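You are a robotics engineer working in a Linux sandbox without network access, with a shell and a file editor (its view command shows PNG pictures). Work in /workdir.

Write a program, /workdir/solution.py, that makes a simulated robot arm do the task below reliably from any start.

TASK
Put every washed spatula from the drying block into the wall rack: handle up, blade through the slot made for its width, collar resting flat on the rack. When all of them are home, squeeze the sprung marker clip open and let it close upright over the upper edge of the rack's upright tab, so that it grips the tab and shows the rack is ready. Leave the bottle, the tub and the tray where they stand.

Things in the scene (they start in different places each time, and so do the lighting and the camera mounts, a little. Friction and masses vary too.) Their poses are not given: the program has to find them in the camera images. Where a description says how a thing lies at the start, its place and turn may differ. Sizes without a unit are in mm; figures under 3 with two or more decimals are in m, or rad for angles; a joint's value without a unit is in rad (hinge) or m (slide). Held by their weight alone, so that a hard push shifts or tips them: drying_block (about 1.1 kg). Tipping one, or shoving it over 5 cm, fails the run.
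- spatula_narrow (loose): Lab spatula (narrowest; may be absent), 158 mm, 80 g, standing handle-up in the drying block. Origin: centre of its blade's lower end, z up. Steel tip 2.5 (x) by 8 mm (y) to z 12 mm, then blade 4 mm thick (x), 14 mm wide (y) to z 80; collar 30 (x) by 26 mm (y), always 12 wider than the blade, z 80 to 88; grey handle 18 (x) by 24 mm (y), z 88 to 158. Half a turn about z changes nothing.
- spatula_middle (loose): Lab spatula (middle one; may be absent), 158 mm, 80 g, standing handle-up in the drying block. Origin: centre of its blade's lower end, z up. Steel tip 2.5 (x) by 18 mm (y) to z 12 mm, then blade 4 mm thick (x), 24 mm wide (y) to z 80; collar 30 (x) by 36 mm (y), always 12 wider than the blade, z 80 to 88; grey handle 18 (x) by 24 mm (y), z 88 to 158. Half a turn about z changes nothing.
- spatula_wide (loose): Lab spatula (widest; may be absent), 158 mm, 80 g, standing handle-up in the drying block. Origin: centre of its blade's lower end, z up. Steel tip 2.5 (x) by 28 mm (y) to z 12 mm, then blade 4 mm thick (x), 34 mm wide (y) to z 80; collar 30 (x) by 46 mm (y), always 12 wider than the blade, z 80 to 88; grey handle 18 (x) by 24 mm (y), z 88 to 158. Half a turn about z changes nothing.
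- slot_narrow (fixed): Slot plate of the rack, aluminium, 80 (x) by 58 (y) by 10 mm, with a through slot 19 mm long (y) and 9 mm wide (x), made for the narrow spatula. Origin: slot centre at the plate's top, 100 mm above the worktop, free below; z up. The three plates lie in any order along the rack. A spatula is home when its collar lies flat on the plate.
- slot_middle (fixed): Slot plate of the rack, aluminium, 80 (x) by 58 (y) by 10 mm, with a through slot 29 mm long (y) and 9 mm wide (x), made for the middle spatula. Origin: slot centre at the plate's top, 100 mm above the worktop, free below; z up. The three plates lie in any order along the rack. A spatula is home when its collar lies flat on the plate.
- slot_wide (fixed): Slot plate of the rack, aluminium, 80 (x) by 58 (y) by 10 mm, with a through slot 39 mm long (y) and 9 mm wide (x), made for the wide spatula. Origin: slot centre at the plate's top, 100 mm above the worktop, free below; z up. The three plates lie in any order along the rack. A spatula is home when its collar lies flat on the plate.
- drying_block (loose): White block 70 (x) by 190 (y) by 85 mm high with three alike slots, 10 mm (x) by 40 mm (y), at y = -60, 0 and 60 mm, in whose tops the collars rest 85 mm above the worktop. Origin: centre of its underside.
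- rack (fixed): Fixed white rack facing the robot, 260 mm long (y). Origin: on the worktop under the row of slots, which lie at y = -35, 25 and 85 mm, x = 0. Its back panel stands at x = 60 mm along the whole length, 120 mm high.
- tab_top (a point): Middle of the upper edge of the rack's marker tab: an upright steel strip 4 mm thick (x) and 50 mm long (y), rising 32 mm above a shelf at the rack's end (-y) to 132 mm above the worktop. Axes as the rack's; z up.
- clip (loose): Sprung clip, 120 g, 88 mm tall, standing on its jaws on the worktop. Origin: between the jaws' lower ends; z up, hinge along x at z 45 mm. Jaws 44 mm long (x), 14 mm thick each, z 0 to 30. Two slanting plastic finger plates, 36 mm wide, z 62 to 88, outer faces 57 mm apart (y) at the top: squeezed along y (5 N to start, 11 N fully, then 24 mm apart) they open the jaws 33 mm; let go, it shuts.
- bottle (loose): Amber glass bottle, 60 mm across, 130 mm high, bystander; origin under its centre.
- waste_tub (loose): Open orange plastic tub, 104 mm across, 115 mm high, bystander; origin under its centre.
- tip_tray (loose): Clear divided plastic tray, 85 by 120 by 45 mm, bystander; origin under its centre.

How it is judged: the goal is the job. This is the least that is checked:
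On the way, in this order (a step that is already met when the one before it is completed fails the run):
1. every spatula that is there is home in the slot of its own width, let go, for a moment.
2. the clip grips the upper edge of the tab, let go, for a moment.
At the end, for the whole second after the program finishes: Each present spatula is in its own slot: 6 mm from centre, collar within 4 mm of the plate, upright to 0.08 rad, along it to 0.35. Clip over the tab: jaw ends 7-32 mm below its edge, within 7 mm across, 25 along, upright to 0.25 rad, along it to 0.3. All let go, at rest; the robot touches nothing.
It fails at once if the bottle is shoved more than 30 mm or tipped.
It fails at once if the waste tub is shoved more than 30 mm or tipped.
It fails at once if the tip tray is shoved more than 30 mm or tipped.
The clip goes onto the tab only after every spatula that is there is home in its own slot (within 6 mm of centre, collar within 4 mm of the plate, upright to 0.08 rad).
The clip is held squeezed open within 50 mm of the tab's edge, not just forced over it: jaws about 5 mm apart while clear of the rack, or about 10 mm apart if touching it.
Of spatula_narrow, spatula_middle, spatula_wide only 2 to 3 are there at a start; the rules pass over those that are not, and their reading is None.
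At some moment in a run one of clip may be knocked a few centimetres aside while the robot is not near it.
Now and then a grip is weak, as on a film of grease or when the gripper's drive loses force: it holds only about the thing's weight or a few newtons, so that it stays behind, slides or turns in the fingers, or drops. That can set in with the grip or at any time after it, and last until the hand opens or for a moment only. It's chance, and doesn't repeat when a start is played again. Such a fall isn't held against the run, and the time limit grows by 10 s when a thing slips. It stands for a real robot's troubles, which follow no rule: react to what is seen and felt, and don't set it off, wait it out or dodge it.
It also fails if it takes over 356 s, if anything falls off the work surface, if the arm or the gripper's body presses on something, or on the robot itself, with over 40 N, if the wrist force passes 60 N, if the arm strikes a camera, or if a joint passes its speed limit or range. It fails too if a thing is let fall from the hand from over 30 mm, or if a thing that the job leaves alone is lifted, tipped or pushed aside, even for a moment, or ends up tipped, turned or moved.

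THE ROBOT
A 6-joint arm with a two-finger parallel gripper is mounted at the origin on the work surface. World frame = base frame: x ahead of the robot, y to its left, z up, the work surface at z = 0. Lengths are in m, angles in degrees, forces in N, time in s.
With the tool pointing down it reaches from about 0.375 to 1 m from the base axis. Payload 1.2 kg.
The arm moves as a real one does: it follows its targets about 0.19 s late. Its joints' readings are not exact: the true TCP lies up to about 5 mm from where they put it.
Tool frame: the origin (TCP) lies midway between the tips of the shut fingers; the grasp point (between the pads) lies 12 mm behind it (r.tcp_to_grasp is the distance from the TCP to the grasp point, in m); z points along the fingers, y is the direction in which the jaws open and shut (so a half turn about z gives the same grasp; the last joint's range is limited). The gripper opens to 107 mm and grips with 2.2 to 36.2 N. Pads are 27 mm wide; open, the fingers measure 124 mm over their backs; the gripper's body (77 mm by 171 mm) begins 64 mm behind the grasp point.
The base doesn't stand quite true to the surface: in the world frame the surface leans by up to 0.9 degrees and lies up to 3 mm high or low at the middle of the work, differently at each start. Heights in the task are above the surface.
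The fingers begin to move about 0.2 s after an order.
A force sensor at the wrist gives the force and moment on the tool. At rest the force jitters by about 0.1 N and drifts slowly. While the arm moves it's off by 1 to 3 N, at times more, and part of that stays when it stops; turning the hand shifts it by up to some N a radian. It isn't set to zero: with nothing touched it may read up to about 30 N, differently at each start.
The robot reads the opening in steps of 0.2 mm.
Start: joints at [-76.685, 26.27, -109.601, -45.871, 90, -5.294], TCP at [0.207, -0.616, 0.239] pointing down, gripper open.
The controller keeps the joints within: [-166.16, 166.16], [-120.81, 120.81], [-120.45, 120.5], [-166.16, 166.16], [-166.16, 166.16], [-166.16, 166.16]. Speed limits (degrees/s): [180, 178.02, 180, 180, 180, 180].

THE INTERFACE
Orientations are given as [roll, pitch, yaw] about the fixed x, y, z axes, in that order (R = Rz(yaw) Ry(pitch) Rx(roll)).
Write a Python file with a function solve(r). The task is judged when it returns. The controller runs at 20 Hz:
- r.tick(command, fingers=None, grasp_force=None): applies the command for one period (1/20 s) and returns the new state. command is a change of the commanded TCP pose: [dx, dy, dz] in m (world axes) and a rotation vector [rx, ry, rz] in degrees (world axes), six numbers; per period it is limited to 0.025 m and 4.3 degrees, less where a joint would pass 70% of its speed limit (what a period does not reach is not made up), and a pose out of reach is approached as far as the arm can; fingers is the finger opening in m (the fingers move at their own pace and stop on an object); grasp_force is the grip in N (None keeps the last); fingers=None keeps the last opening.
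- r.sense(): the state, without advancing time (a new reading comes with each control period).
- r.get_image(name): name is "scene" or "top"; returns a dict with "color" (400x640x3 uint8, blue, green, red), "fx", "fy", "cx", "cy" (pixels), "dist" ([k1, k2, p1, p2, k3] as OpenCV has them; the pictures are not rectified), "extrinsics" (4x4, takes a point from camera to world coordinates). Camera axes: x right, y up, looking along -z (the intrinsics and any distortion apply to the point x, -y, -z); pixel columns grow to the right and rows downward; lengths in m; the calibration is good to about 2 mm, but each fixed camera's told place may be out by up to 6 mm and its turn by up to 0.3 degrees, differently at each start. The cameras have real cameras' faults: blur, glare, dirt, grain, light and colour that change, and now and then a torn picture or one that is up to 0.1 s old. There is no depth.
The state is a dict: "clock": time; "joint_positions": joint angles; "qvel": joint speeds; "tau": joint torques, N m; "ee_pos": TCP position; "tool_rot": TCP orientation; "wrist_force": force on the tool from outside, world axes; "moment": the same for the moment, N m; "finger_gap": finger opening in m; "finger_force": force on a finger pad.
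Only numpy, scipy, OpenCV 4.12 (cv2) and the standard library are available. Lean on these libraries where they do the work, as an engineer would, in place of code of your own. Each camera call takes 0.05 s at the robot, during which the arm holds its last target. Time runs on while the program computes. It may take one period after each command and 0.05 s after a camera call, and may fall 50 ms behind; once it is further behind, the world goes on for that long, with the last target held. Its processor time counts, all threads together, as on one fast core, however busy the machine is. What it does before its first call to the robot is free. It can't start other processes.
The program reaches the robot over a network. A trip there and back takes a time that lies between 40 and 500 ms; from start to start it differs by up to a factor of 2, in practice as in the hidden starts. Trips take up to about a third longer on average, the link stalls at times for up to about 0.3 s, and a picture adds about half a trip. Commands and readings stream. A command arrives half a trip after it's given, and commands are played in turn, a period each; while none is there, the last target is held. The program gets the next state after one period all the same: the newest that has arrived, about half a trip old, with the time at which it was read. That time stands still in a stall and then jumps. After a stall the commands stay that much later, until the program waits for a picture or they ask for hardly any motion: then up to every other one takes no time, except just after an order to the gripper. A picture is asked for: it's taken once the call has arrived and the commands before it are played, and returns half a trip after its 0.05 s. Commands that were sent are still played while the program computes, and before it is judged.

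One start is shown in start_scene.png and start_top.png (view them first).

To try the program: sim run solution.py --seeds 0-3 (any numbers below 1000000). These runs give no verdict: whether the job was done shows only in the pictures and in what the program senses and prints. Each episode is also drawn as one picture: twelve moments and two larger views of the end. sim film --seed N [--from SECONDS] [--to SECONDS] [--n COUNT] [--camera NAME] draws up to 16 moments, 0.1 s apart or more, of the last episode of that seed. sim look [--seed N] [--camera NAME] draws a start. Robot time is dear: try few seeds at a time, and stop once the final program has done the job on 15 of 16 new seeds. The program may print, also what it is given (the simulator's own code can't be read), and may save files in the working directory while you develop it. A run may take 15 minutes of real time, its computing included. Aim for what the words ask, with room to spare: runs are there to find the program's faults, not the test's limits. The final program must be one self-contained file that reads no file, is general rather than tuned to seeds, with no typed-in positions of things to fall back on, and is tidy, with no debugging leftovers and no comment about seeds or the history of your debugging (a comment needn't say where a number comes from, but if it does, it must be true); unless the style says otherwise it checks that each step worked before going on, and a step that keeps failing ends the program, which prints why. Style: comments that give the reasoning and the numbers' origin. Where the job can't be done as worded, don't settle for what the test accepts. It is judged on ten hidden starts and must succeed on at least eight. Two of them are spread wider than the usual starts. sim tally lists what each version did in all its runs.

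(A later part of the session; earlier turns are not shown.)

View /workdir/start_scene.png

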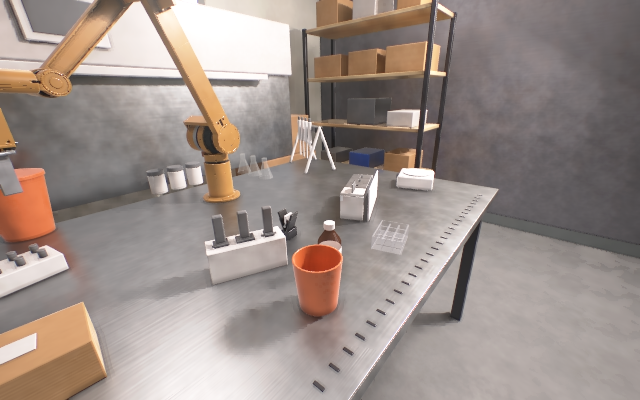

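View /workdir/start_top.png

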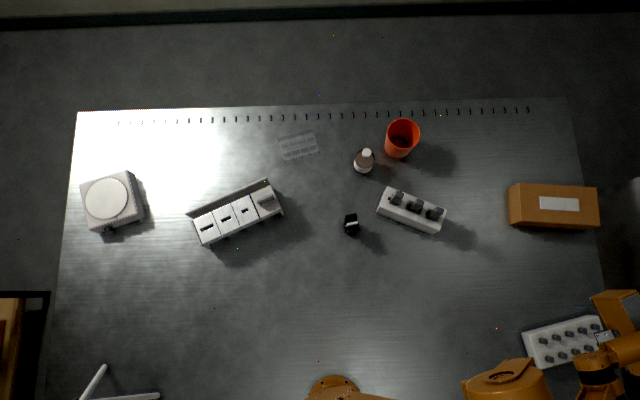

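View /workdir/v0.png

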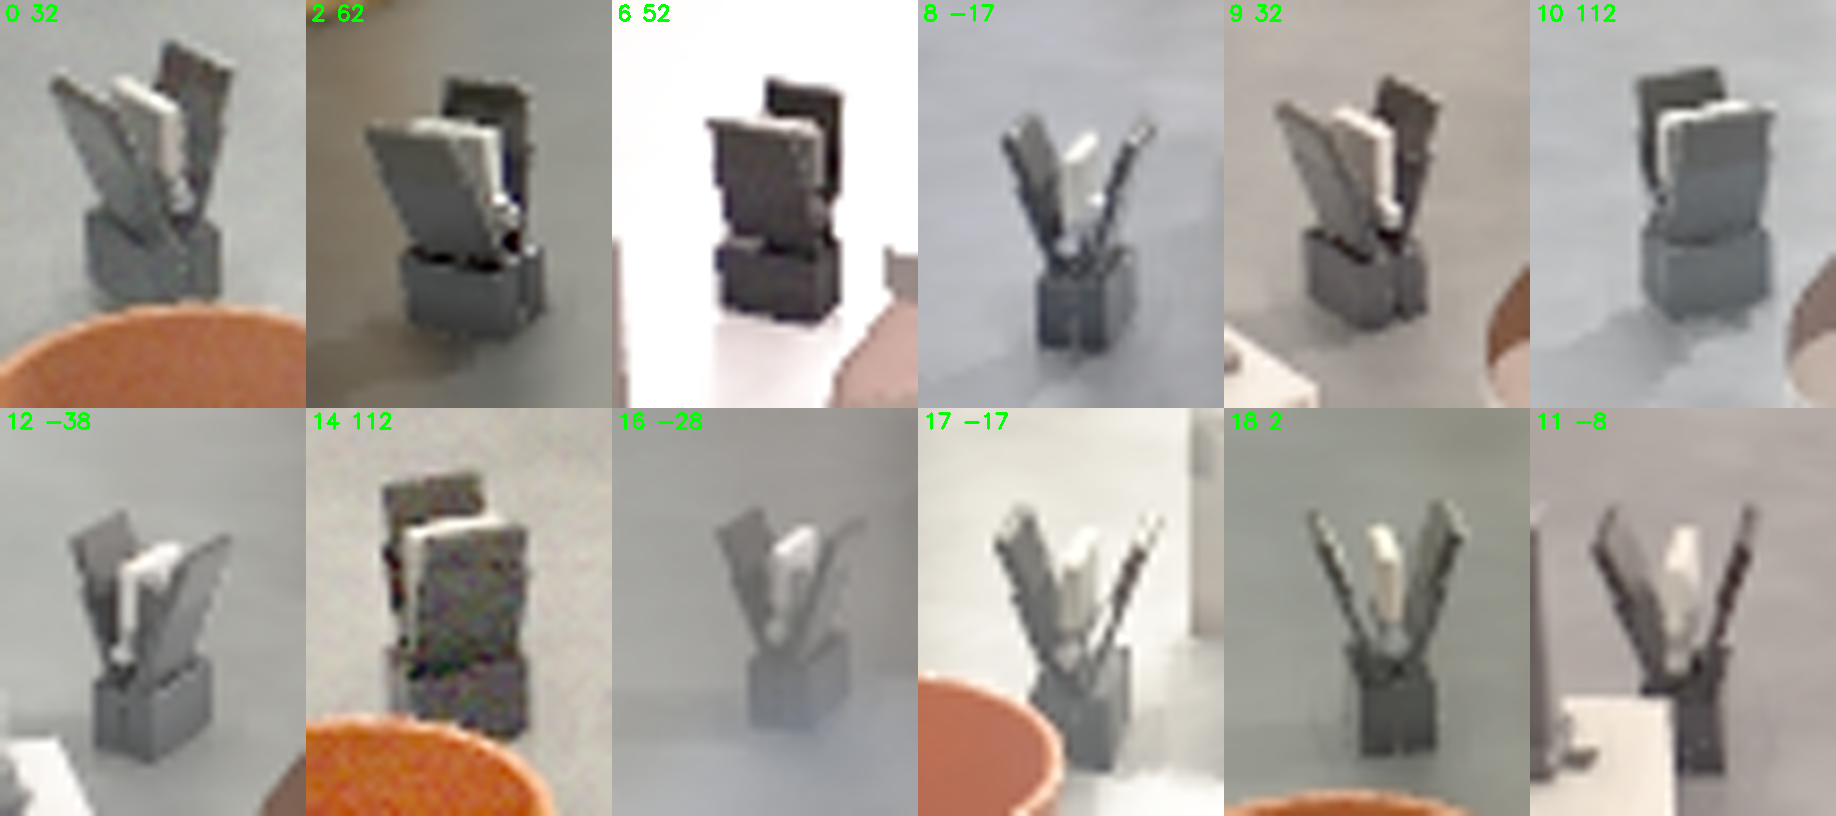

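```bash
cd /workdir; cat > part_vision.py <<'E'
# --------------------------------------------------------------------------------------
# Vision: a coarse template search, then box models fitted to the pictures
# --------------------------------------------------------------------------------------

class View:
    """Several pictures from one camera, merged, with the camera's calibration."""

    def __init__(self, shots):
        first = shots[0]
        self.focal = np.array([first["fx"], first["fy"]])
        self.centre = np.array([first["cx"], first["cy"]])
        self.dist = np.asarray(first["dist"], float)
        pose = np.asarray(first["extrinsics"], float)
        self.eye = pose[:3, 3]
        self.axes = pose[:3, :3] * [1, -1, -1]      # OpenCV's camera axes
        # The light changes from picture to picture, so the mean has less glare, weaker
        # shadows and less grain than any one of them; a torn picture is thinned out too.
        self.colour = np.mean([s["color"] for s in shots], axis=0, dtype=np.float32)
        self.grey = self.colour.mean(axis=2)

    def project(self, points):
        """World points to pixels (cv2.projectPoints is too slow: it also makes Jacobians)."""
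        q = (points - self.eye) @ self.axes
        x, y = q[..., 0] / q[..., 2], q[..., 1] / q[..., 2]
        k1, k2, p1, p2, k3 = self.dist
        rr = x * x + y * y
        gain = 1 + rr * (k1 + rr * (k2 + rr * k3))
        bent = [x * gain + 2 * p1 * x * y + p2 * (rr + 2 * x * x),
                y * gain + 2 * p2 * x * y + p1 * (rr + 2 * y * y)]
        return np.stack(bent, axis=-1) * self.focal + self.centre

    def plan(self, image, height):
        """The image as a map of the level plane at this height, on the grid PLAN."""
        uv = self.project(np.dstack([PLAN, np.full(PLAN.shape[:2], height)])).astype(np.float32)
        return cv2.remap(image, uv, None, cv2.INTER_LINEAR, borderMode=cv2.BORDER_REPLICATE)

    def at_height(self, point, height):
        """The point on the same line of sight that lies at this height."""
        ray = point - self.eye
        return self.eye + ray * (height - self.eye[2]) / ray[2]


def band_pass(image, fine, coarse):
    return cv2.GaussianBlur(image, (0, 0), fine) - cv2.GaussianBlur(image, (0, 0), coarse)


def search(view, height, patches, yaws, blur, allowed=None):
    """Best match of a flat pattern lying at a height: returns (x, y, yaw) and its score.

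    patches are (x, y, size x, size y, brightness) in mm, painted in turn. Taking the
    logarithm and dividing by the local contrast makes the match blind to the lighting.
    """
    detail = band_pass(view.plan(np.log(view.grey + 10), height), 0.8, blur)
    detail /= np.sqrt(cv2.GaussianBlur(detail ** 2, (0, 0), 10)) + 0.02
    cell = PLAN_STEP / MM
    half = int(max(np.hypot(abs(x) + w / 2, abs(y) + h / 2) for x, y, w, h, _ in patches) / cell) + blur
    u, v = np.mgrid[-half:half + 1, -half:half + 1] * cell
    detail = cv2.copyMakeBorder(detail, half, half, half, half, cv2.BORDER_CONSTANT)
    best = (None, -np.inf)
    for yaw in np.radians(yaws):
        along_x, along_y = u * np.cos(yaw) + v * np.sin(yaw), v * np.cos(yaw) - u * np.sin(yaw)
        pattern = np.zeros(u.shape, np.float32)
        for x, y, w, h, brightness in patches:
            cover = (np.clip((w / 2 - abs(along_x - x)) / cell + 0.5, 0, 1)
                     * np.clip((h / 2 - abs(along_y - y)) / cell + 0.5, 0, 1))
            pattern += (brightness - pattern) * cover
        pattern = band_pass(pattern, 1.0, blur)
        score = cv2.matchTemplate(detail, pattern / np.linalg.norm(pattern), cv2.TM_CCORR)
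        if allowed is not None:
            score[~allowed] = -np.inf
        peak = np.unravel_index(score.argmax(), score.shape)
        if score[peak] > best[1]:
            best = (np.append(PLAN[peak], yaw), score[peak])
    return best


CORNERS = np.array(list(itertools.product((-0.5, 0.5), repeat=3)))
FACES = np.array([[0, 1, 3, 2], [4, 6, 7, 5], [0, 4, 5, 1], [2, 3, 7, 6], [0, 2, 6, 4], [1, 5, 7, 3]])


def box(material, x, y, z, size_x, size_y, size_z, roll=0.0):
    """A part of a model: its material's name and its corners. Centre and sizes in mm."""
    corners = CORNERS * [size_x, size_y, size_z]
    if roll:
        corners = turn("x", roll).apply(corners)
    return material, (corners + [x, y, z]) * MM


def place(pose, points, rise=0.0):
    """Points of a thing that stands at pose = (x, y, yaw), in the world."""
    c, s = np.cos(pose[2]), np.sin(pose[2])
    return np.asarray(points) @ np.array([[c, s, 0], [-s, c, 0], [0, 0, 1]]) + [pose[0], pose[1], rise]


def local(pose, points):
    """World (x, y) in the frame of a thing that stands at pose = (x, y, yaw)."""
    c, s = np.cos(pose[2]), np.sin(pose[2])
    return (points[..., :2] - pose[:2]) @ np.array([[c, -s], [s, c]])


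def placed(pose, parts):
    return [(material, place(pose, corners)) for material, corners in parts]


class Matcher:
    """Compares box models with the part of a picture round one thing.

    The brightness of every face is left free (it is solved for linearly) and only the
    high-passed pictures are compared, so that it is the edges that count, not the light.
    """

    def __init__(self, view, parts):
        self.view = view
        uv = view.project(np.vstack([corners for _, corners in parts]))
        low = np.maximum(uv.min(axis=0) - 7, 0).astype(int)
        high = np.minimum(uv.max(axis=0) + 8, view.grey.shape[::-1]).astype(int)
        window = np.s_[low[1]:high[1], low[0]:high[0]]
        self.low = low
        self.shape = view.grey[window].shape
        detail = self.high_pass(view.grey[window])
        # The orange tub and the arm may hide parts of a thing; the things are all grey.
        blue, _, red = cv2.split(view.colour[window])
        orange = cv2.blur(red - 1.5 * blue, (3, 3)) > 10
        self.seen = 1.0 - cv2.dilate(orange.astype(np.uint8), np.ones((5, 5))).ravel()
        self.detail = detail.ravel() / np.sqrt(np.average(detail.ravel() ** 2, weights=self.seen + 1e-6))

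    @staticmethod
    def high_pass(image):
        return image - cv2.GaussianBlur(image, (0, 0), 2.0)

    def render(self, parts):
        """One cover map for each material and face; later parts hide earlier ones."""
        layers = {}
        for material, corners in parts:
            uv = self.view.project(corners) - self.low
            low = np.maximum(uv.min(axis=0) - 2, 0).astype(int)
            high = np.minimum(uv.max(axis=0) + 3, self.shape[::-1]).astype(int)
            if (high <= low).any():
                continue
            window = np.s_[low[1]:high[1], low[0]:high[0]]
            quads = uv[FACES]
            sides = np.roll(quads, -1, axis=1) - quads
            area = sides[:, 0, 0] * sides[:, 1, 1] - sides[:, 0, 1] * sides[:, 1, 0]
            facing = np.flatnonzero(area < -1e-6)
            quads, sides = quads[facing, :, :, None, None], sides[facing, :, :, None, None]
            sides = sides / np.linalg.norm(sides, axis=2, keepdims=True)
            cols, rows = np.arange(low[0], high[0]), np.arange(low[1], high[1])[:, None]
            inside = sides[:, :, 1] * (cols - quads[:, :, 0]) - sides[:, :, 0] * (rows - quads[:, :, 1])
            ramp = np.clip(inside / EDGE_BLUR + 0.5, 0, 1)
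            # Opposite sides are summed, not multiplied, so that thin faces keep their area.
            cover = np.maximum(ramp[:, :2] + ramp[:, 2:] - 1, 0).prod(axis=1)
            clear = np.maximum(1 - cover.sum(axis=0), 0)
            for layer in layers.values():
                layer[window] *= clear
            for face, face_cover in zip(facing, cover):
                layers.setdefault((material, face), np.zeros(self.shape, np.float32))[window] += face_cover
        return list(layers.values())

    def residual(self, parts):
        basis = np.array([self.high_pass(layer).ravel() for layer in self.render(parts)], float) * self.seen
        target = self.detail * self.seen
        shades = np.linalg.solve(basis @ basis.T + 1e-2 * np.eye(len(basis)), basis @ target)
        return shades @ basis - target

    def cost(self, parts):
        return np.sum(np.sqrt(1 + self.residual(parts) ** 2 / 0.25) - 1) * 0.25

    def fit(self, model, start, steps, rounds=8):
        """Fits model(parameters); steps are changes that move the picture by about 1 mm."""
        start, steps = np.asarray(start, float), np.asarray(steps, float)
        # Shifted by 10 steps, so that the solver's relative difference step and its first
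        # trust region (the size of its start) are both a sensible number of mm.
        result = least_squares(lambda u: self.residual(model(start + (u - 10) * steps)),
                               np.full(len(start), 10.0), diff_step=0.03, loss="soft_l1",
                               f_scale=0.5, max_nfev=rounds, ftol=1e-4, xtol=1e-3)
        return start + (result.x - 10) * steps, result.cost


def rack_model(pose, lengths):
    """The rack with slots of these lengths. Shelf, end walls and panel thickness, which
    the task does not give, were measured in the pictures."""
    parts = [box("panel", 60, 0, 60, 8, 260, 120), box("wall", 0, 119, 50, 80, 6, 100),
             box("gap", 0, -10, 99, 80, 250, 0), box("shelf", 0, -100, 95, 80, 64, 10)]
    for y, length in zip(RACK_SLOTS, lengths):
        parts += [box(f"plate {y}", 0, y, 100, 80, 58, 0), box(f"slot {y}", 0, y, 100, 9, length, 0)]
    return placed(pose, parts + [box("tab", 0, TAB_Y, 116, 4, 50, 32)])


def block_model(pose, shifts, collars, eye):
    """The block; a collar width of 0 stands for an empty slot."""
    parts = [box("block", 0, 0, 42.5, 70, 190, 85)] + [box("slot", 0, y, 85, 10, 40, 0) for y in BLOCK_SLOTS]
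    there = [(y + shift, width) for y, shift, width in zip(BLOCK_SLOTS, shifts, collars) if width]
    parts += [box("collar", 0, y, 89, 30, width, 8) for y, width in there]
    eye_y = local(pose, eye)[1] / MM
    parts += [box("handle", 0, y, 128, 18, 24, 70) for y, _ in sorted(there, key=lambda s: -abs(s[0] - eye_y))]
    return placed(pose, parts)


def clip_model(pose, eye):
    """The clip; its levers and the white stop between them were measured in the pictures."""
    near = np.sign(local(pose, eye)[1]) or 1
    far_lever, near_lever = (box("black", 0, side * 17.5, 59, 36, 4, 60, roll=-side * 0.33) for side in (-near, near))
    return placed(pose, [box("black", 0, 0, 15, 44, 28, 30), far_lever, box("stop", 0, 0, 64, 36, 8, 32), near_lever])


def pose_steps(size):
    """Changes of (x, y, yaw) that move the ends of a thing of this size by 1 mm."""
    return [MM, MM, 2 / size]


def find_rack(top):
    """The rack's pose, and the cost of each order of the plates."""
    patches = ([(50, 0, 20, 260, -0.3)] + [(0, y, 80, 58, 0.3) for y in (TAB_Y, *RACK_SLOTS)]
               + [(0, y, 9, 29, -0.7) for y in RACK_SLOTS] + [(0, y - 30, 80, 2, -0.6) for y in RACK_SLOTS])
    # It faces the robot, so its yaw is within a quarter turn of straight ahead.
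    pose, score = search(top, PLATE_Z, patches, np.arange(-90, 90, 3), 4)
    matcher = Matcher(top, rack_model(pose, [29] * 3))
    pose, _ = matcher.fit(lambda p: rack_model(p, [29] * 3), pose, pose_steps(260))
    costs = {order: matcher.cost(rack_model(pose, [BLADES[k] + 5 for k in order]))
             for order in itertools.permutations(BLADES)}
    lengths = [BLADES[k] + 5 for k in min(costs, key=costs.get)]
    pose, _ = matcher.fit(lambda p: rack_model(p, lengths), pose, pose_steps(260))
    return pose, costs, score


def outside(pose, half_x, half_y):
    """The cells of PLAN outside a rectangle (mm) round a pose."""
    return (abs(local(pose, PLAN)) > np.array([half_x, half_y]) * MM).any(axis=-1)


def find_block(top, scene, rack):
    """The block's pose, the spatulas' shifts along their slots, the cost of each filling."""
    patches = [(0, 0, 70, 190, 0.6)] + [(0, y, 26, 36, -0.3) for y in BLOCK_SLOTS]
    pose, score = search(top, BLOCK_Z, patches, np.arange(-90, 90, 4), 8, outside(rack, 90, 160))
    # Its x is to point away from the robot; half a turn changes nothing.
    pose[2] = nearest_half_turn(pose[2], np.arctan2(pose[1], pose[0]))
    fillings = [f for f in itertools.permutations([*BLADES, None], 3)]
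    costs = dict.fromkeys(fillings, 0.0)
    fits = []
    for view in (top, scene):
        def model(p, collars):
            return block_model(p[:3], p[3:], collars, view.eye)

        def collars_of(filling):
            return [BLADES[k] + 12 if k else 0 for k in filling]

        # Each camera has its own error, so each gets its own pose.
        params = np.append(pose, [0, 0, 0])
        matcher = Matcher(view, model(params, [46] * 3))
        for _ in range(2):
            collars = min(([36] * 3, [0, 36, 36], [36, 0, 36], [36, 36, 0]),
                          key=lambda c: matcher.cost(model(params, c)))
            params[:3], _ = matcher.fit(lambda p: model(np.append(p, [0, 0, 0]), collars), params[:3], pose_steps(190))
        for _ in range(2):
            params, _ = matcher.fit(lambda p: model(p, collars), params, pose_steps(190) + [1, 1, 1], rounds=5)
            own = {f: matcher.cost(model(params, collars_of(f))) for f in fillings}
            collars = collars_of(min(own, key=own.get))
        for filling in fillings:
            costs[filling] += own[filling]
        fits.append((params, own))
        pose = params[:3]
    return fits, costs, score


def find_clip(top, allowed):
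    """The clip's pose and the share of the picture's detail that its model explains."""
    pose, score = search(top, 0.07, [(0, 0, 42, 54, -1), (0, 0, 36, 9, 0.5)], np.arange(-90, 90, 10), 8, allowed)
    matcher = Matcher(top, clip_model(pose, top.eye))
    pose, _ = matcher.fit(lambda p: clip_model(p, top.eye), pose, pose_steps(60), rounds=15)
    return pose, 1 - np.mean(matcher.residual(clip_model(pose, top.eye)) ** 2), score


E
cat > part_head.py <<'E'
import itertools
import cv2
import numpy as np
from scipy.optimize import least_squares
from scipy.spatial.transform import Rotation
MM=1e-3
PLAN_STEP=.002
PLAN=np.dstack(np.meshgrid(np.arange(.2,.95,PLAN_STEP),np.arange(-.6,.62,PLAN_STEP),indexing='ij'))
EDGE_BLUR=1.6
RACK_SLOTS=(-35,25,85); BLOCK_SLOTS=(-60,0,60); TAB_Y=-100; PLATE_Z=.1; BLOCK_Z=.085
BLADES={'narrow':14,'middle':24,'wide':34}
def turn(a,x): return Rotation.from_euler(a,x)
def nearest_half_turn(a,b): return b+(a-b+np.pi/2)%np.pi-np.pi/2
E
cat > tv.py <<'E'
import sys,pickle,time
exec(open('part_head.py').read()+open('part_vision.py').read())
cv2.setNumThreads(1)
np.set_printoptions(suppress=True,linewidth=200,precision=1)
def top2(c):
    s=sorted(c,key=c.get); return ''.join((k or '-')[0] for k in s[0])+' %5.1f '%(c[s[1]]-c[s[0]])+''.join((k or '-')[0] for k in s[1])
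def show(v,parts):
    m=Matcher(v,parts); r=m.residual(parts).reshape(m.shape); d=(m.detail*m.seen).reshape(m.shape)
    im=cv2.resize(np.vstack([d,r+d]),None,fx=3,fy=3,interpolation=0)*35+128; o=np.zeros((480,400)); h,w=im.shape; o[:min(h,480),:min(w,400)]=im[:480,:400]; return o
IM=[]
for i in range(22):
    d=pickle.load(open('data/s%d.pkl'%i,'rb')); top=View(d['top']); sc=View(d['scene']); t0=time.process_time()
    rk,rc,s1=find_rack(top); t1=time.process_time(); fits,bc,s2=find_block(top,sc,rk); t2=time.process_time(); ck,q,s3=find_clip(top,None)
    u=np.array([1e3,1e3,57.3])
    print(i,rk*u,top2(rc),'|',top2(bc),'|',top2(fits[0][1]),top2(fits[1][1]),(fits[0][0][:3]-fits[1][0][:3])*u,fits[0][0][3:],fits[1][0][3:],'|',ck*u,'%.2f'%q,np.array([s1,s2,s3,t1-t0,t2-t1,time.process_time()-t2]))
    if i in (0,11,21):
        col=[BLADES[k]+12 if k else 0 for k in min(bc,key=bc.get)]
        IM.append(np.hstack([show(top,rack_model(rk,[BLADES[k]+5 for k in min(rc,key=rc.get)]))]+[show(v,block_model(f[0][:3],f[0][3:],col,v.eye)) for v,f in zip((top,sc),fits)]+[show(top,clip_model(ck,top.eye))]))
cv2.imwrite('v0.png',np.vstack(IM).clip(0,255).astype(np.uint8))
E
OPENBLAS_NUM_THREADS=1 python3 tv.py
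```

View /workdir/v0.png

```text
0 [467.1 381.1  20.3] nwm  70.1 mwn | mnw  98.6 wnm | mnw 101.1 nmw wnm  25.6 mnw [2.8 1.6 0.7] [ 0.7  0.7 -2. ] [-0.4  1.4  1.3] | [511.6 -99.2  -7.6] 0.85 [54.1 42.2 31.7  0.5  0.7  0.1]
1 [542.6 351.2  24.9] mwn  54.4 wmn | nwm  67.9 mwn | nwm  69.2 mwn m-n   0.0 w-n [ 2.3 -3.2  2.5] [ 0.5 -1.6  0.4] [318.4   1.2   1.5] | [435.6 -71.4  47.1] 0.85 [50.6 48.  32.3  0.4  0.5  0.1]
2 [451.7 266.1  26. ] mwn  64.2 wmn | wnm  94.6 mnw | wnm  65.7 wmn wnm  24.8 mnw [-5.1  4.9 -0.2] [ 0.  -0.6 -0.6] [ 1.9  0.3 -1.3] | [ 410.8 -157.5   20.6] 0.83 [56.2 46.1 33.8  0.4  0.5  0.1]
3 [467.7 373.4  20. ] wmn  43.8 mwn | wm-  41.0 wn- | wm-  28.8 wn- wm-  12.2 wn- [-10.8   2.2  -0.5] [-1.9 -1.6  0. ] [ 0.3 -1.4  0. ] | [569.9   2.6 -31.8] 0.84 [51.7 51.3 31.2  0.4  0.5  0.1]
4 [508.2 337.9  31.7] mwn  50.5 nwm | -wm  30.0 nwm | -wm   1.5 nwm -mw   2.3 -wm [-1.3  1.1 -0.8] [199.    0.    0.7] [ 0.  -0.6 -0.1] | [417.8  12.9 -77.3] 0.85 [54.2 51.4 35.   0.4  0.5  0. ]
5 [562.9 261.5  29.1] wnm  63.5 mnw | mnw  67.0 nmw | mnw  53.4 nmw mnw   8.6 -nw [-2.8  2.2  0.8] [-1.1  0.1  0. ] [ 0.1  1.7 -0.1] | [ 501.1 -101.2  -55.4] 0.86 [54.5 41.5 28.9  0.4  0.5  0.1]
6 [497.8 418.   31. ] wnm  52.1 mnw | wnm  88.2 wmn | wnm  58.3 wmn wnm  29.9 wmn [ 3.8 -5.6  0.9] [-0.4 -1.2  1.9] [-0.8 -2.5 -0.3] | [524.8  28.4  15.4] 0.85 [51.6 48.7 31.4  0.4  0.5  0.1]
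7 [472.3 284.   22.8] wnm  64.0 wmn | wmn   0.0 -mn | wmn   0.0 -mn wmn   0.0 -mn [-2.6 -1.1 -1.4] [294.   -0.8  -1.9] [-97.9  -1.3  -1.5] | [ 570.  -116.8  -11.2] 0.83 [55.9 46.5 29.2  0.4  0.5  0.1]
8 [469.1 202.3  35.7] nwm  76.8 mwn | w-m  48.7 w-n | w-m  34.6 w-n w-m  14.2 w-n [-14.    0.9   0.9] [-0.4  0.  -0.9] [ 0.7  0.  -1.3] | [474.2 -11.6 -59.3] 0.84 [56.7 45.1 34.5  0.4  0.5  0.1]
9 [573.2 305.9  24.7] wmn  32.4 wnm | nmw  71.6 mnw | nmw  42.4 mnw nmw  29.3 mnw [ 8.7 -2.1 -1. ] [1.9 0.1 1.5] [ 1.2 -0.6  0.1] | [489.3  -1.7  -9.9] 0.61 [52.6 42.9 27.2  0.4  0.6  0.1]
10 [590.5 266.   34.3] nmw  42.9 mnw | wn-  41.5 wm- | wn-   5.0 wm- wn-  28.2 mn- [ 1.1 -6.9  0.4] [-1.4  1.1  0. ] [-2.4  1.1  0. ] | [530.5  23.3  65.3] 0.89 [51.8 48.5 32.9  0.4  0.5  0.1]
11 [564.6 377.9  23.8] nmw  15.4 nwm | mwn 163.1 nwm | mwn  92.5 wmn mwn  69.3 nwm [-5.4  5.1  0.5] [ 1.  -0.3 -1.8] [3.6 1.8 0.1] | [504.2 -92.  -48.3] 0.78 [34.4 37.8 30.5  0.4  0.6  0.1]
12 [506.4 372.6  31.5] mnw  47.7 wnm | n-m  65.9 n-w | n-m  35.6 n-w n-m  30.3 n-w [-5.   4.3 -0.5] [-0.7  0.  -1.2] [-0.8  0.   0.4] | [496.8  20.8 -80.3] 0.78 [46.3 45.8 32.2  0.4  0.5  0.1]
13 [578.8 210.8  33.2] wnm  68.5 mnw | nmw  80.5 mnw | nmw  37.5 mnw nmw  43.0 mnw [ 6.7  1.  -0.1] [ 1.   1.3 -0.4] [1.9 3.  0.8] | [ 591.5 -149.7  -48.8] 0.81 [61.4 52.3 30.3  0.4  0.6  0.1]
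14 [483.3 349.6  35.7] nmw  69.8 mnw | wnm  94.3 wmn | wnm  37.4 wmn wnm  56.9 wmn [4.1 0.4 0.1] [0.4 1.1 1.6] [1.4 1.5 1.9] | [563.7 -91.2  65.5] 0.70 [60.9 50.6 32.7  0.4  0.6  0.1]
15 [473.9 281.   35.7] mnw  58.4 wnm | mnw  51.6 nmw | mnw  55.4 nmw -mw   0.4 -wm [ 4.9  1.7 -2.4] [-1.6  0.1  0.2] [122.4   1.    0.9] | [ 508.2 -164.5   55.2] 0.79 [60.3 44.2 34.3  0.4  0.5  0.1]
16 [472.7 309.9  36.5] nmw  62.3 nwm | nwm 128.5 mwn | nwm  54.7 nmw nwm  72.5 mwn [ -5.  -11.    0.2] [-1.   1.4  1.4] [-1.9  0.2 -0.2] | [451.7  68.7 -69.5] 0.81 [59.5 46.2 31.6  0.4  0.6  0. ]
17 [534.5 196.   22.8] nmw  48.7 mnw | mwn  24.4 nwm | mwn  28.7 nwm nwm   3.5 wnm [-1.  -4.6 -2.8] [-0.2 -1.2  0.6] [-1.9 -3.9 -2.3] | [574.2 -35.1 -58.6] 0.83 [52.2 45.1 30.1  0.4  0.6  0.1]
18 [549.2 351.2  22.1] mwn  47.8 nwm | mwn 143.3 wmn | mwn  54.0 nwm mwn  83.9 wmn [-9.3  5.1 -1.2] [-0.7 -2.7 -0.5] [-0.5 -2.2 -1.2] | [498.5 -23.6 -35.4] 0.72 [49.4 50.3 28.3  0.4  0.6  0.1]
19 [419.6 319.6  21. ] nwm  76.2 mwn | -wm  44.9 -wn | nwm   0.0 -wm -wm  12.1 -wn [ 5.7  6.4 -0.8] [-293.9   -0.4   -1. ] [ 0.  -1.3 -2.3] | [ 499.3 -128.   -49.6] 0.86 [59.7 46.9 32.5  0.5  0.5  0.1]
20 [415.8 261.6  28.3] mnw  83.2 nmw | w-m  47.1 w-n | w-m  22.6 w-n w-m  24.5 w-n [ 2.3 -5.8  1. ] [-1.8  0.  -0.2] [-2.  -3.1 -2.6] | [596.5   6.9  -8.1] 0.83 [57.9 45.6 30.2  0.4  0.5  0.1]
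21 [566.8 272.6  27.5] wmn  50.7 mwn | wm-  36.2 wn- | wm-  32.5 wn- nwm   3.3 -wm [4.  6.6 0.2] [1.4 0.6 0. ] [ 1.2  8.9 17.2] | [591.1  33.3 -61.1] 0.83 [56.8 50.7 33.2  0.4  0.5  0.1]
```

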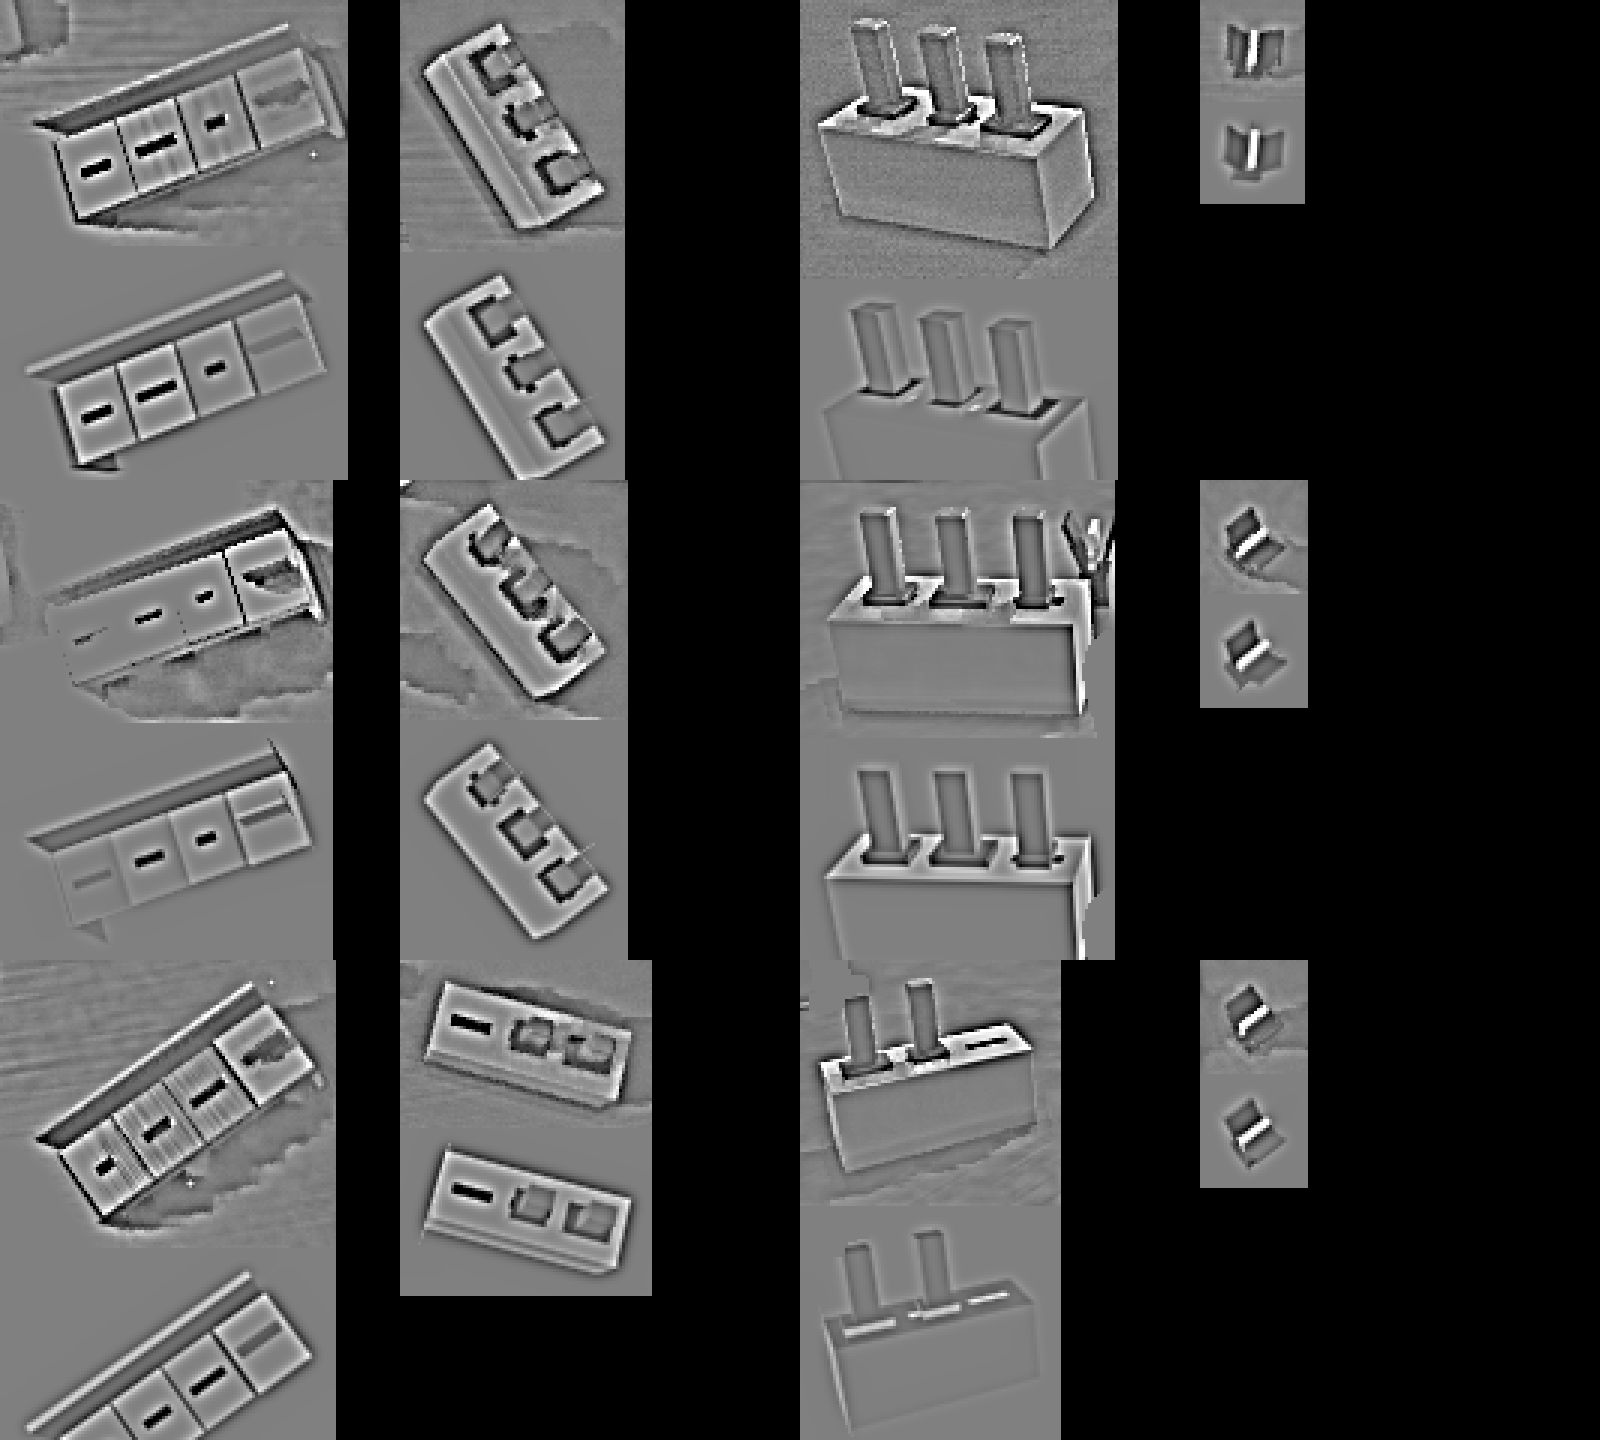

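```bash
cd /workdir; python3 - <<'E'
s=open('part_vision.py').read()
s=s.replace('''        result = least_squares(lambda u: self.residual(model(start + (u - 10) * steps)),
                               np.full(len(start), 10.0), diff_step=0.03, loss="soft_l1",
                               f_scale=0.5, max_nfev=rounds, ftol=1e-4, xtol=1e-3)
''','''        # A faint pull towards the start keeps parameters in place that the picture leaves free.
        def misfit(u):
            return np.append(self.residual(model(start + (u - 10) * steps)), 0.2 * (u - 10))

        result = least_squares(misfit, np.full(len(start), 10.0), diff_step=0.03, loss="soft_l1",
                               f_scale=0.5, max_nfev=rounds, ftol=1e-4, xtol=1e-3)
''')
s=s.replace("return image - cv2.GaussianBlur(image, (0, 0), 2.0)","return band_pass(image, 0.6, 2.0)")
a=s.index("    fillings = [f for"); b=s.index("def find_clip")
s=s[:a]+'''    fillings = list(itertools.permutations([*BLADES, None], 3))

    def model(view, pose, shifts, filling, offset=np.zeros(3)):
        parts = block_model(pose, shifts, [BLADES[k] + 12 if k else 0 for k in filling], view.eye)
        return [(material, corners + offset) for material, corners in parts]

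    shifts, filling = np.zeros(3), ("middle",) * 3
    matcher = Matcher(top, model(top, pose, shifts, ["wide"] * 3))
    for _ in range(3):
        found, _ = matcher.fit(lambda p: model(top, p[:3], p[3:], filling), np.append(pose, shifts),
                               pose_steps(190) + [1, 1, 1], rounds=5)
        pose, shifts = found[:3], found[3:]
        costs = {f: matcher.cost(model(top, pose, shifts, f)) for f in fillings}
        filling = min(costs, key=costs.get)

    # The scene camera has a second look at the collars. The two cameras may disagree by
    # some 15 mm, so the block is first slid across that camera's picture until it fits.
    matcher = Matcher(scene, model(scene, pose, shifts, ["wide"] * 3))
    slides = itertools.product(np.arange(-16, 17, 4) * MM, repeat=2)
    offset = min((scene.axes[:, :2] @ s for s in slides),
                 key=lambda o: matcher.cost(model(scene, pose, shifts, filling, o)))
    offset, _ = matcher.fit(lambda o: model(scene, pose, shifts, filling, o), offset, [MM] * 3)
    c2 = {f: matcher.cost(model(scene, pose, shifts, f, offset)) for f in fillings}
    fits=[(np.append(pose,shifts),costs),(np.append(offset,shifts),c2)]
    costs = {f: costs[f] + c2[f] for f in fillings}
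    return fits, costs, score


'''+s[b:]
open('part_vision.py','w').write(s)
s=open('tv.py').read()
s=s.replace("(fits[0][0][:3]-fits[1][0][:3])*u,fits[0][0][3:],fits[1][0][3:]","fits[1][0][:3]*1e3,fits[0][0][3:]").replace("if i in (0,11,21)","if 0").replace("cv2.imwrite","#")
open('tv.py','w').write(s)
E
OPENBLAS_NUM_THREADS=1 python3 tv.py
```

```text
0 [467.  381.1  20.2] nwm  73.0 mwn | mnw 207.9 nmw | mnw 106.0 nmw mnw 101.9 nmw [-5.8 -0.8  5.8] [ 0.7  0.8 -2. ] | [511.7 -99.2  -7.8] 0.89 [54.1 42.2 31.7  0.4  0.6  0.1]
1 [542.5 351.1  24.9] mwn  58.7 wmn | nwm 121.6 mwn | nwm  70.2 mwn nwm  51.3 mwn [ 3.7 -9.4 -4. ] [ 0.4 -1.7  0.5] | [435.6 -71.4  47.2] 0.89 [50.6 48.  32.3  0.4  0.6  0.1]
2 [451.8 265.8  25.9] mwn  64.4 nwm | wnm 126.3 mnw | wnm  69.6 mnw wnm  56.8 mnw [-10.5   2.4  -8.2] [ 0.1 -0.4 -0.6] | [ 410.9 -157.4   21.3] 0.88 [56.2 46.1 33.8  0.5  0.6  0.1]
3 [467.8 373.3  20. ] wmn  39.8 mwn | wm-  61.3 wn- | wm-  28.8 wn- wm-  32.6 wn- [ -6.    7.7 -10.1] [-2.5 -1.5  4.7] | [569.9   2.6 -31.8] 0.89 [51.7 51.3 31.2  0.4  0.6  0.1]
4 [508.2 337.8  31.7] mwn  49.0 nwm | -wm  48.8 -wn | -wm  37.4 -wn -wm  11.3 -wn [ 3.  -0.   8.5] [ 3.6 -0.1  0.7] | [417.8  12.9 -77.3] 0.89 [54.2 51.4 35.   0.4  0.5  0.1]
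5 [563.  261.4  29.1] wnm  70.6 mnw | mnw 123.9 nmw | mnw  61.0 nmw mnw  62.9 nmw [ 6.7 -4.1 -2.7] [-1.1  0.   0.1] | [ 501.2 -101.3  -55.8] 0.89 [54.5 41.5 28.9  0.5  0.6  0.1]
6 [497.7 417.9  31. ] wnm  55.2 mnw | wnm 104.9 wmn | wnm  64.2 wmn wnm  40.7 wmn [-9.9  9.2 -3.4] [-0.7 -1.2  1.9] | [525.   28.3  15.1] 0.90 [51.6 48.7 31.4  0.4  0.6  0.1]
7 [472.3 283.9  22.8] wnm  67.0 wmn | -mn 150.5 -wn | -mn  53.8 -wn -mn  96.7 -wn [ 1.5  2.1 -0.9] [ 0.1 -0.6 -2. ] | [ 569.8 -116.7  -11.1] 0.88 [55.9 46.5 29.2  0.4  0.6  0.1]
8 [469.1 202.2  35.7] nwm  77.3 mwn | w-m  60.7 w-n | w-m  42.3 w-n w-m  18.5 w-n [ 5.   3.9 -3.9] [ 0.1  2.1 -0.8] | [474.3 -12.1 -58.9] 0.90 [56.7 45.1 34.5  0.5  0.6  0.1]
9 [573.1 305.9  24.6] wmn  35.5 wnm | nmw 117.7 mnw | nmw  45.0 mnw nmw  72.7 mnw [-12.5   0.3   0.2] [2.  0.1 1.5] | [489.8  -2.   -9.4] 0.72 [52.6 42.9 27.2  0.4  0.6  0.1]
10 [590.5 265.9  34.2] nmw  46.5 mnw | wn-  33.1 wm- | wm-   1.7 wn- wn-  30.4 mn- [0.3 6.2 0.6] [-2.  -0.2  2.7] | [530.4  23.2  65.6] 0.93 [51.8 48.5 32.9  0.4  0.6  0.1]
11 [564.3 377.6  23.9] nmw  19.8 nwm | mwn 180.5 nwm | mwn  92.6 nwm mwn  87.9 nwm [-1.8  0.8 -5.3] [ 1.  -0.3 -1.6] | [504.2 -92.3 -48. ] 0.84 [34.4 37.8 30.5  0.5  0.6  0.1]
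12 [506.5 372.6  31.6] mnw  50.8 wnm | n-m  91.7 n-w | n-m  31.2 n-w n-m  60.5 n-w [-1.7 -0.5 -4.1] [-1.  -1.5 -1.2] | [496.8  20.5 -80.1] 0.83 [46.3 45.8 32.2  0.5  0.5  0.1]
13 [578.7 210.7  33.1] wnm  77.6 mnw | nmw  86.4 mnw | nmw  41.6 mnw nmw  44.8 mnw [-15.2   5.4  -4.4] [ 1.1  1.3 -0.1] | [ 591.2 -149.6  -49. ] 0.86 [61.4 52.3 30.3  0.5  0.5  0.1]
14 [483.4 349.5  35.7] nmw  72.7 mnw | wnm 107.8 wmn | wnm  38.7 mnw wnm  68.0 wmn [-11.1   3.9  -3.9] [-0.1  1.2  1.8] | [563.5 -91.4  65.3] 0.75 [60.9 50.6 32.7  0.5  0.6  0.1]
15 [474.  281.   35.7] mnw  60.1 wnm | mnw 166.9 nmw | mnw  55.8 nmw mnw 111.1 nmw [ 1.  -4.7 -8. ] [-1.7  0.1  0.3] | [ 508.1 -164.6   55.4] 0.85 [60.3 44.2 34.3  0.4  0.6  0.1]
16 [472.7 309.9  36.5] nmw  68.1 nwm | nwm 129.3 mwn | nwm  62.7 nmw nwm  66.5 mwn [ 0.4 12.5 -2.3] [-0.7  1.1  1.7] | [451.6  68.6 -69.2] 0.85 [59.5 46.2 31.6  0.5  0.6  0.1]
17 [534.5 195.9  22.7] nmw  50.2 mnw | mwn 105.0 nwm | mwn  25.8 nwm mwn  79.2 nwm [ 2.9 -5.3 -7.2] [-0.2 -1.3  0.7] | [574.3 -35.3 -58.8] 0.89 [52.2 45.1 30.1  0.4  0.6  0.1]
18 [549.2 351.   22. ] mwn  50.9 nwm | mwn 164.9 nwm | mwn  58.8 nwm mwn 106.0 nwm [ 2.5 -1.4 -3.7] [-0.8 -2.6 -0.5] | [498.5 -23.8 -35.4] 0.79 [49.4 50.3 28.3  0.4  0.6  0.1]
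19 [419.6 319.4  20.9] nwm  75.8 nmw | -wm  54.1 -wn | -wm  37.2 -wn -wm  17.0 -wn [-4.1 -7.3  0.7] [-1.  -0.5 -1. ] | [ 499.7 -128.5  -49.7] 0.91 [59.7 46.9 32.5  0.4  0.5  0.1]
20 [415.8 261.6  28.3] mnw  84.5 nmw | w-m  45.3 w-n | w-m  25.4 w-n w-m  19.9 w-n [-0.5  5.   1. ] [-1.8  0.9 -0. ] | [596.5   6.7  -8.2] 0.88 [57.9 45.6 30.2  0.4  0.6  0.1]
21 [566.9 272.5  27.5] wmn  49.1 mwn | wm-  62.2 wn- | wm-  32.5 wn- wm-  29.8 wn- [-6.9 -5.4  8.2] [0.8 0.8 2.5] | [591.1  33.3 -61. ] 0.87 [56.8 50.7 33.2  0.5  0.5  0.1]
```

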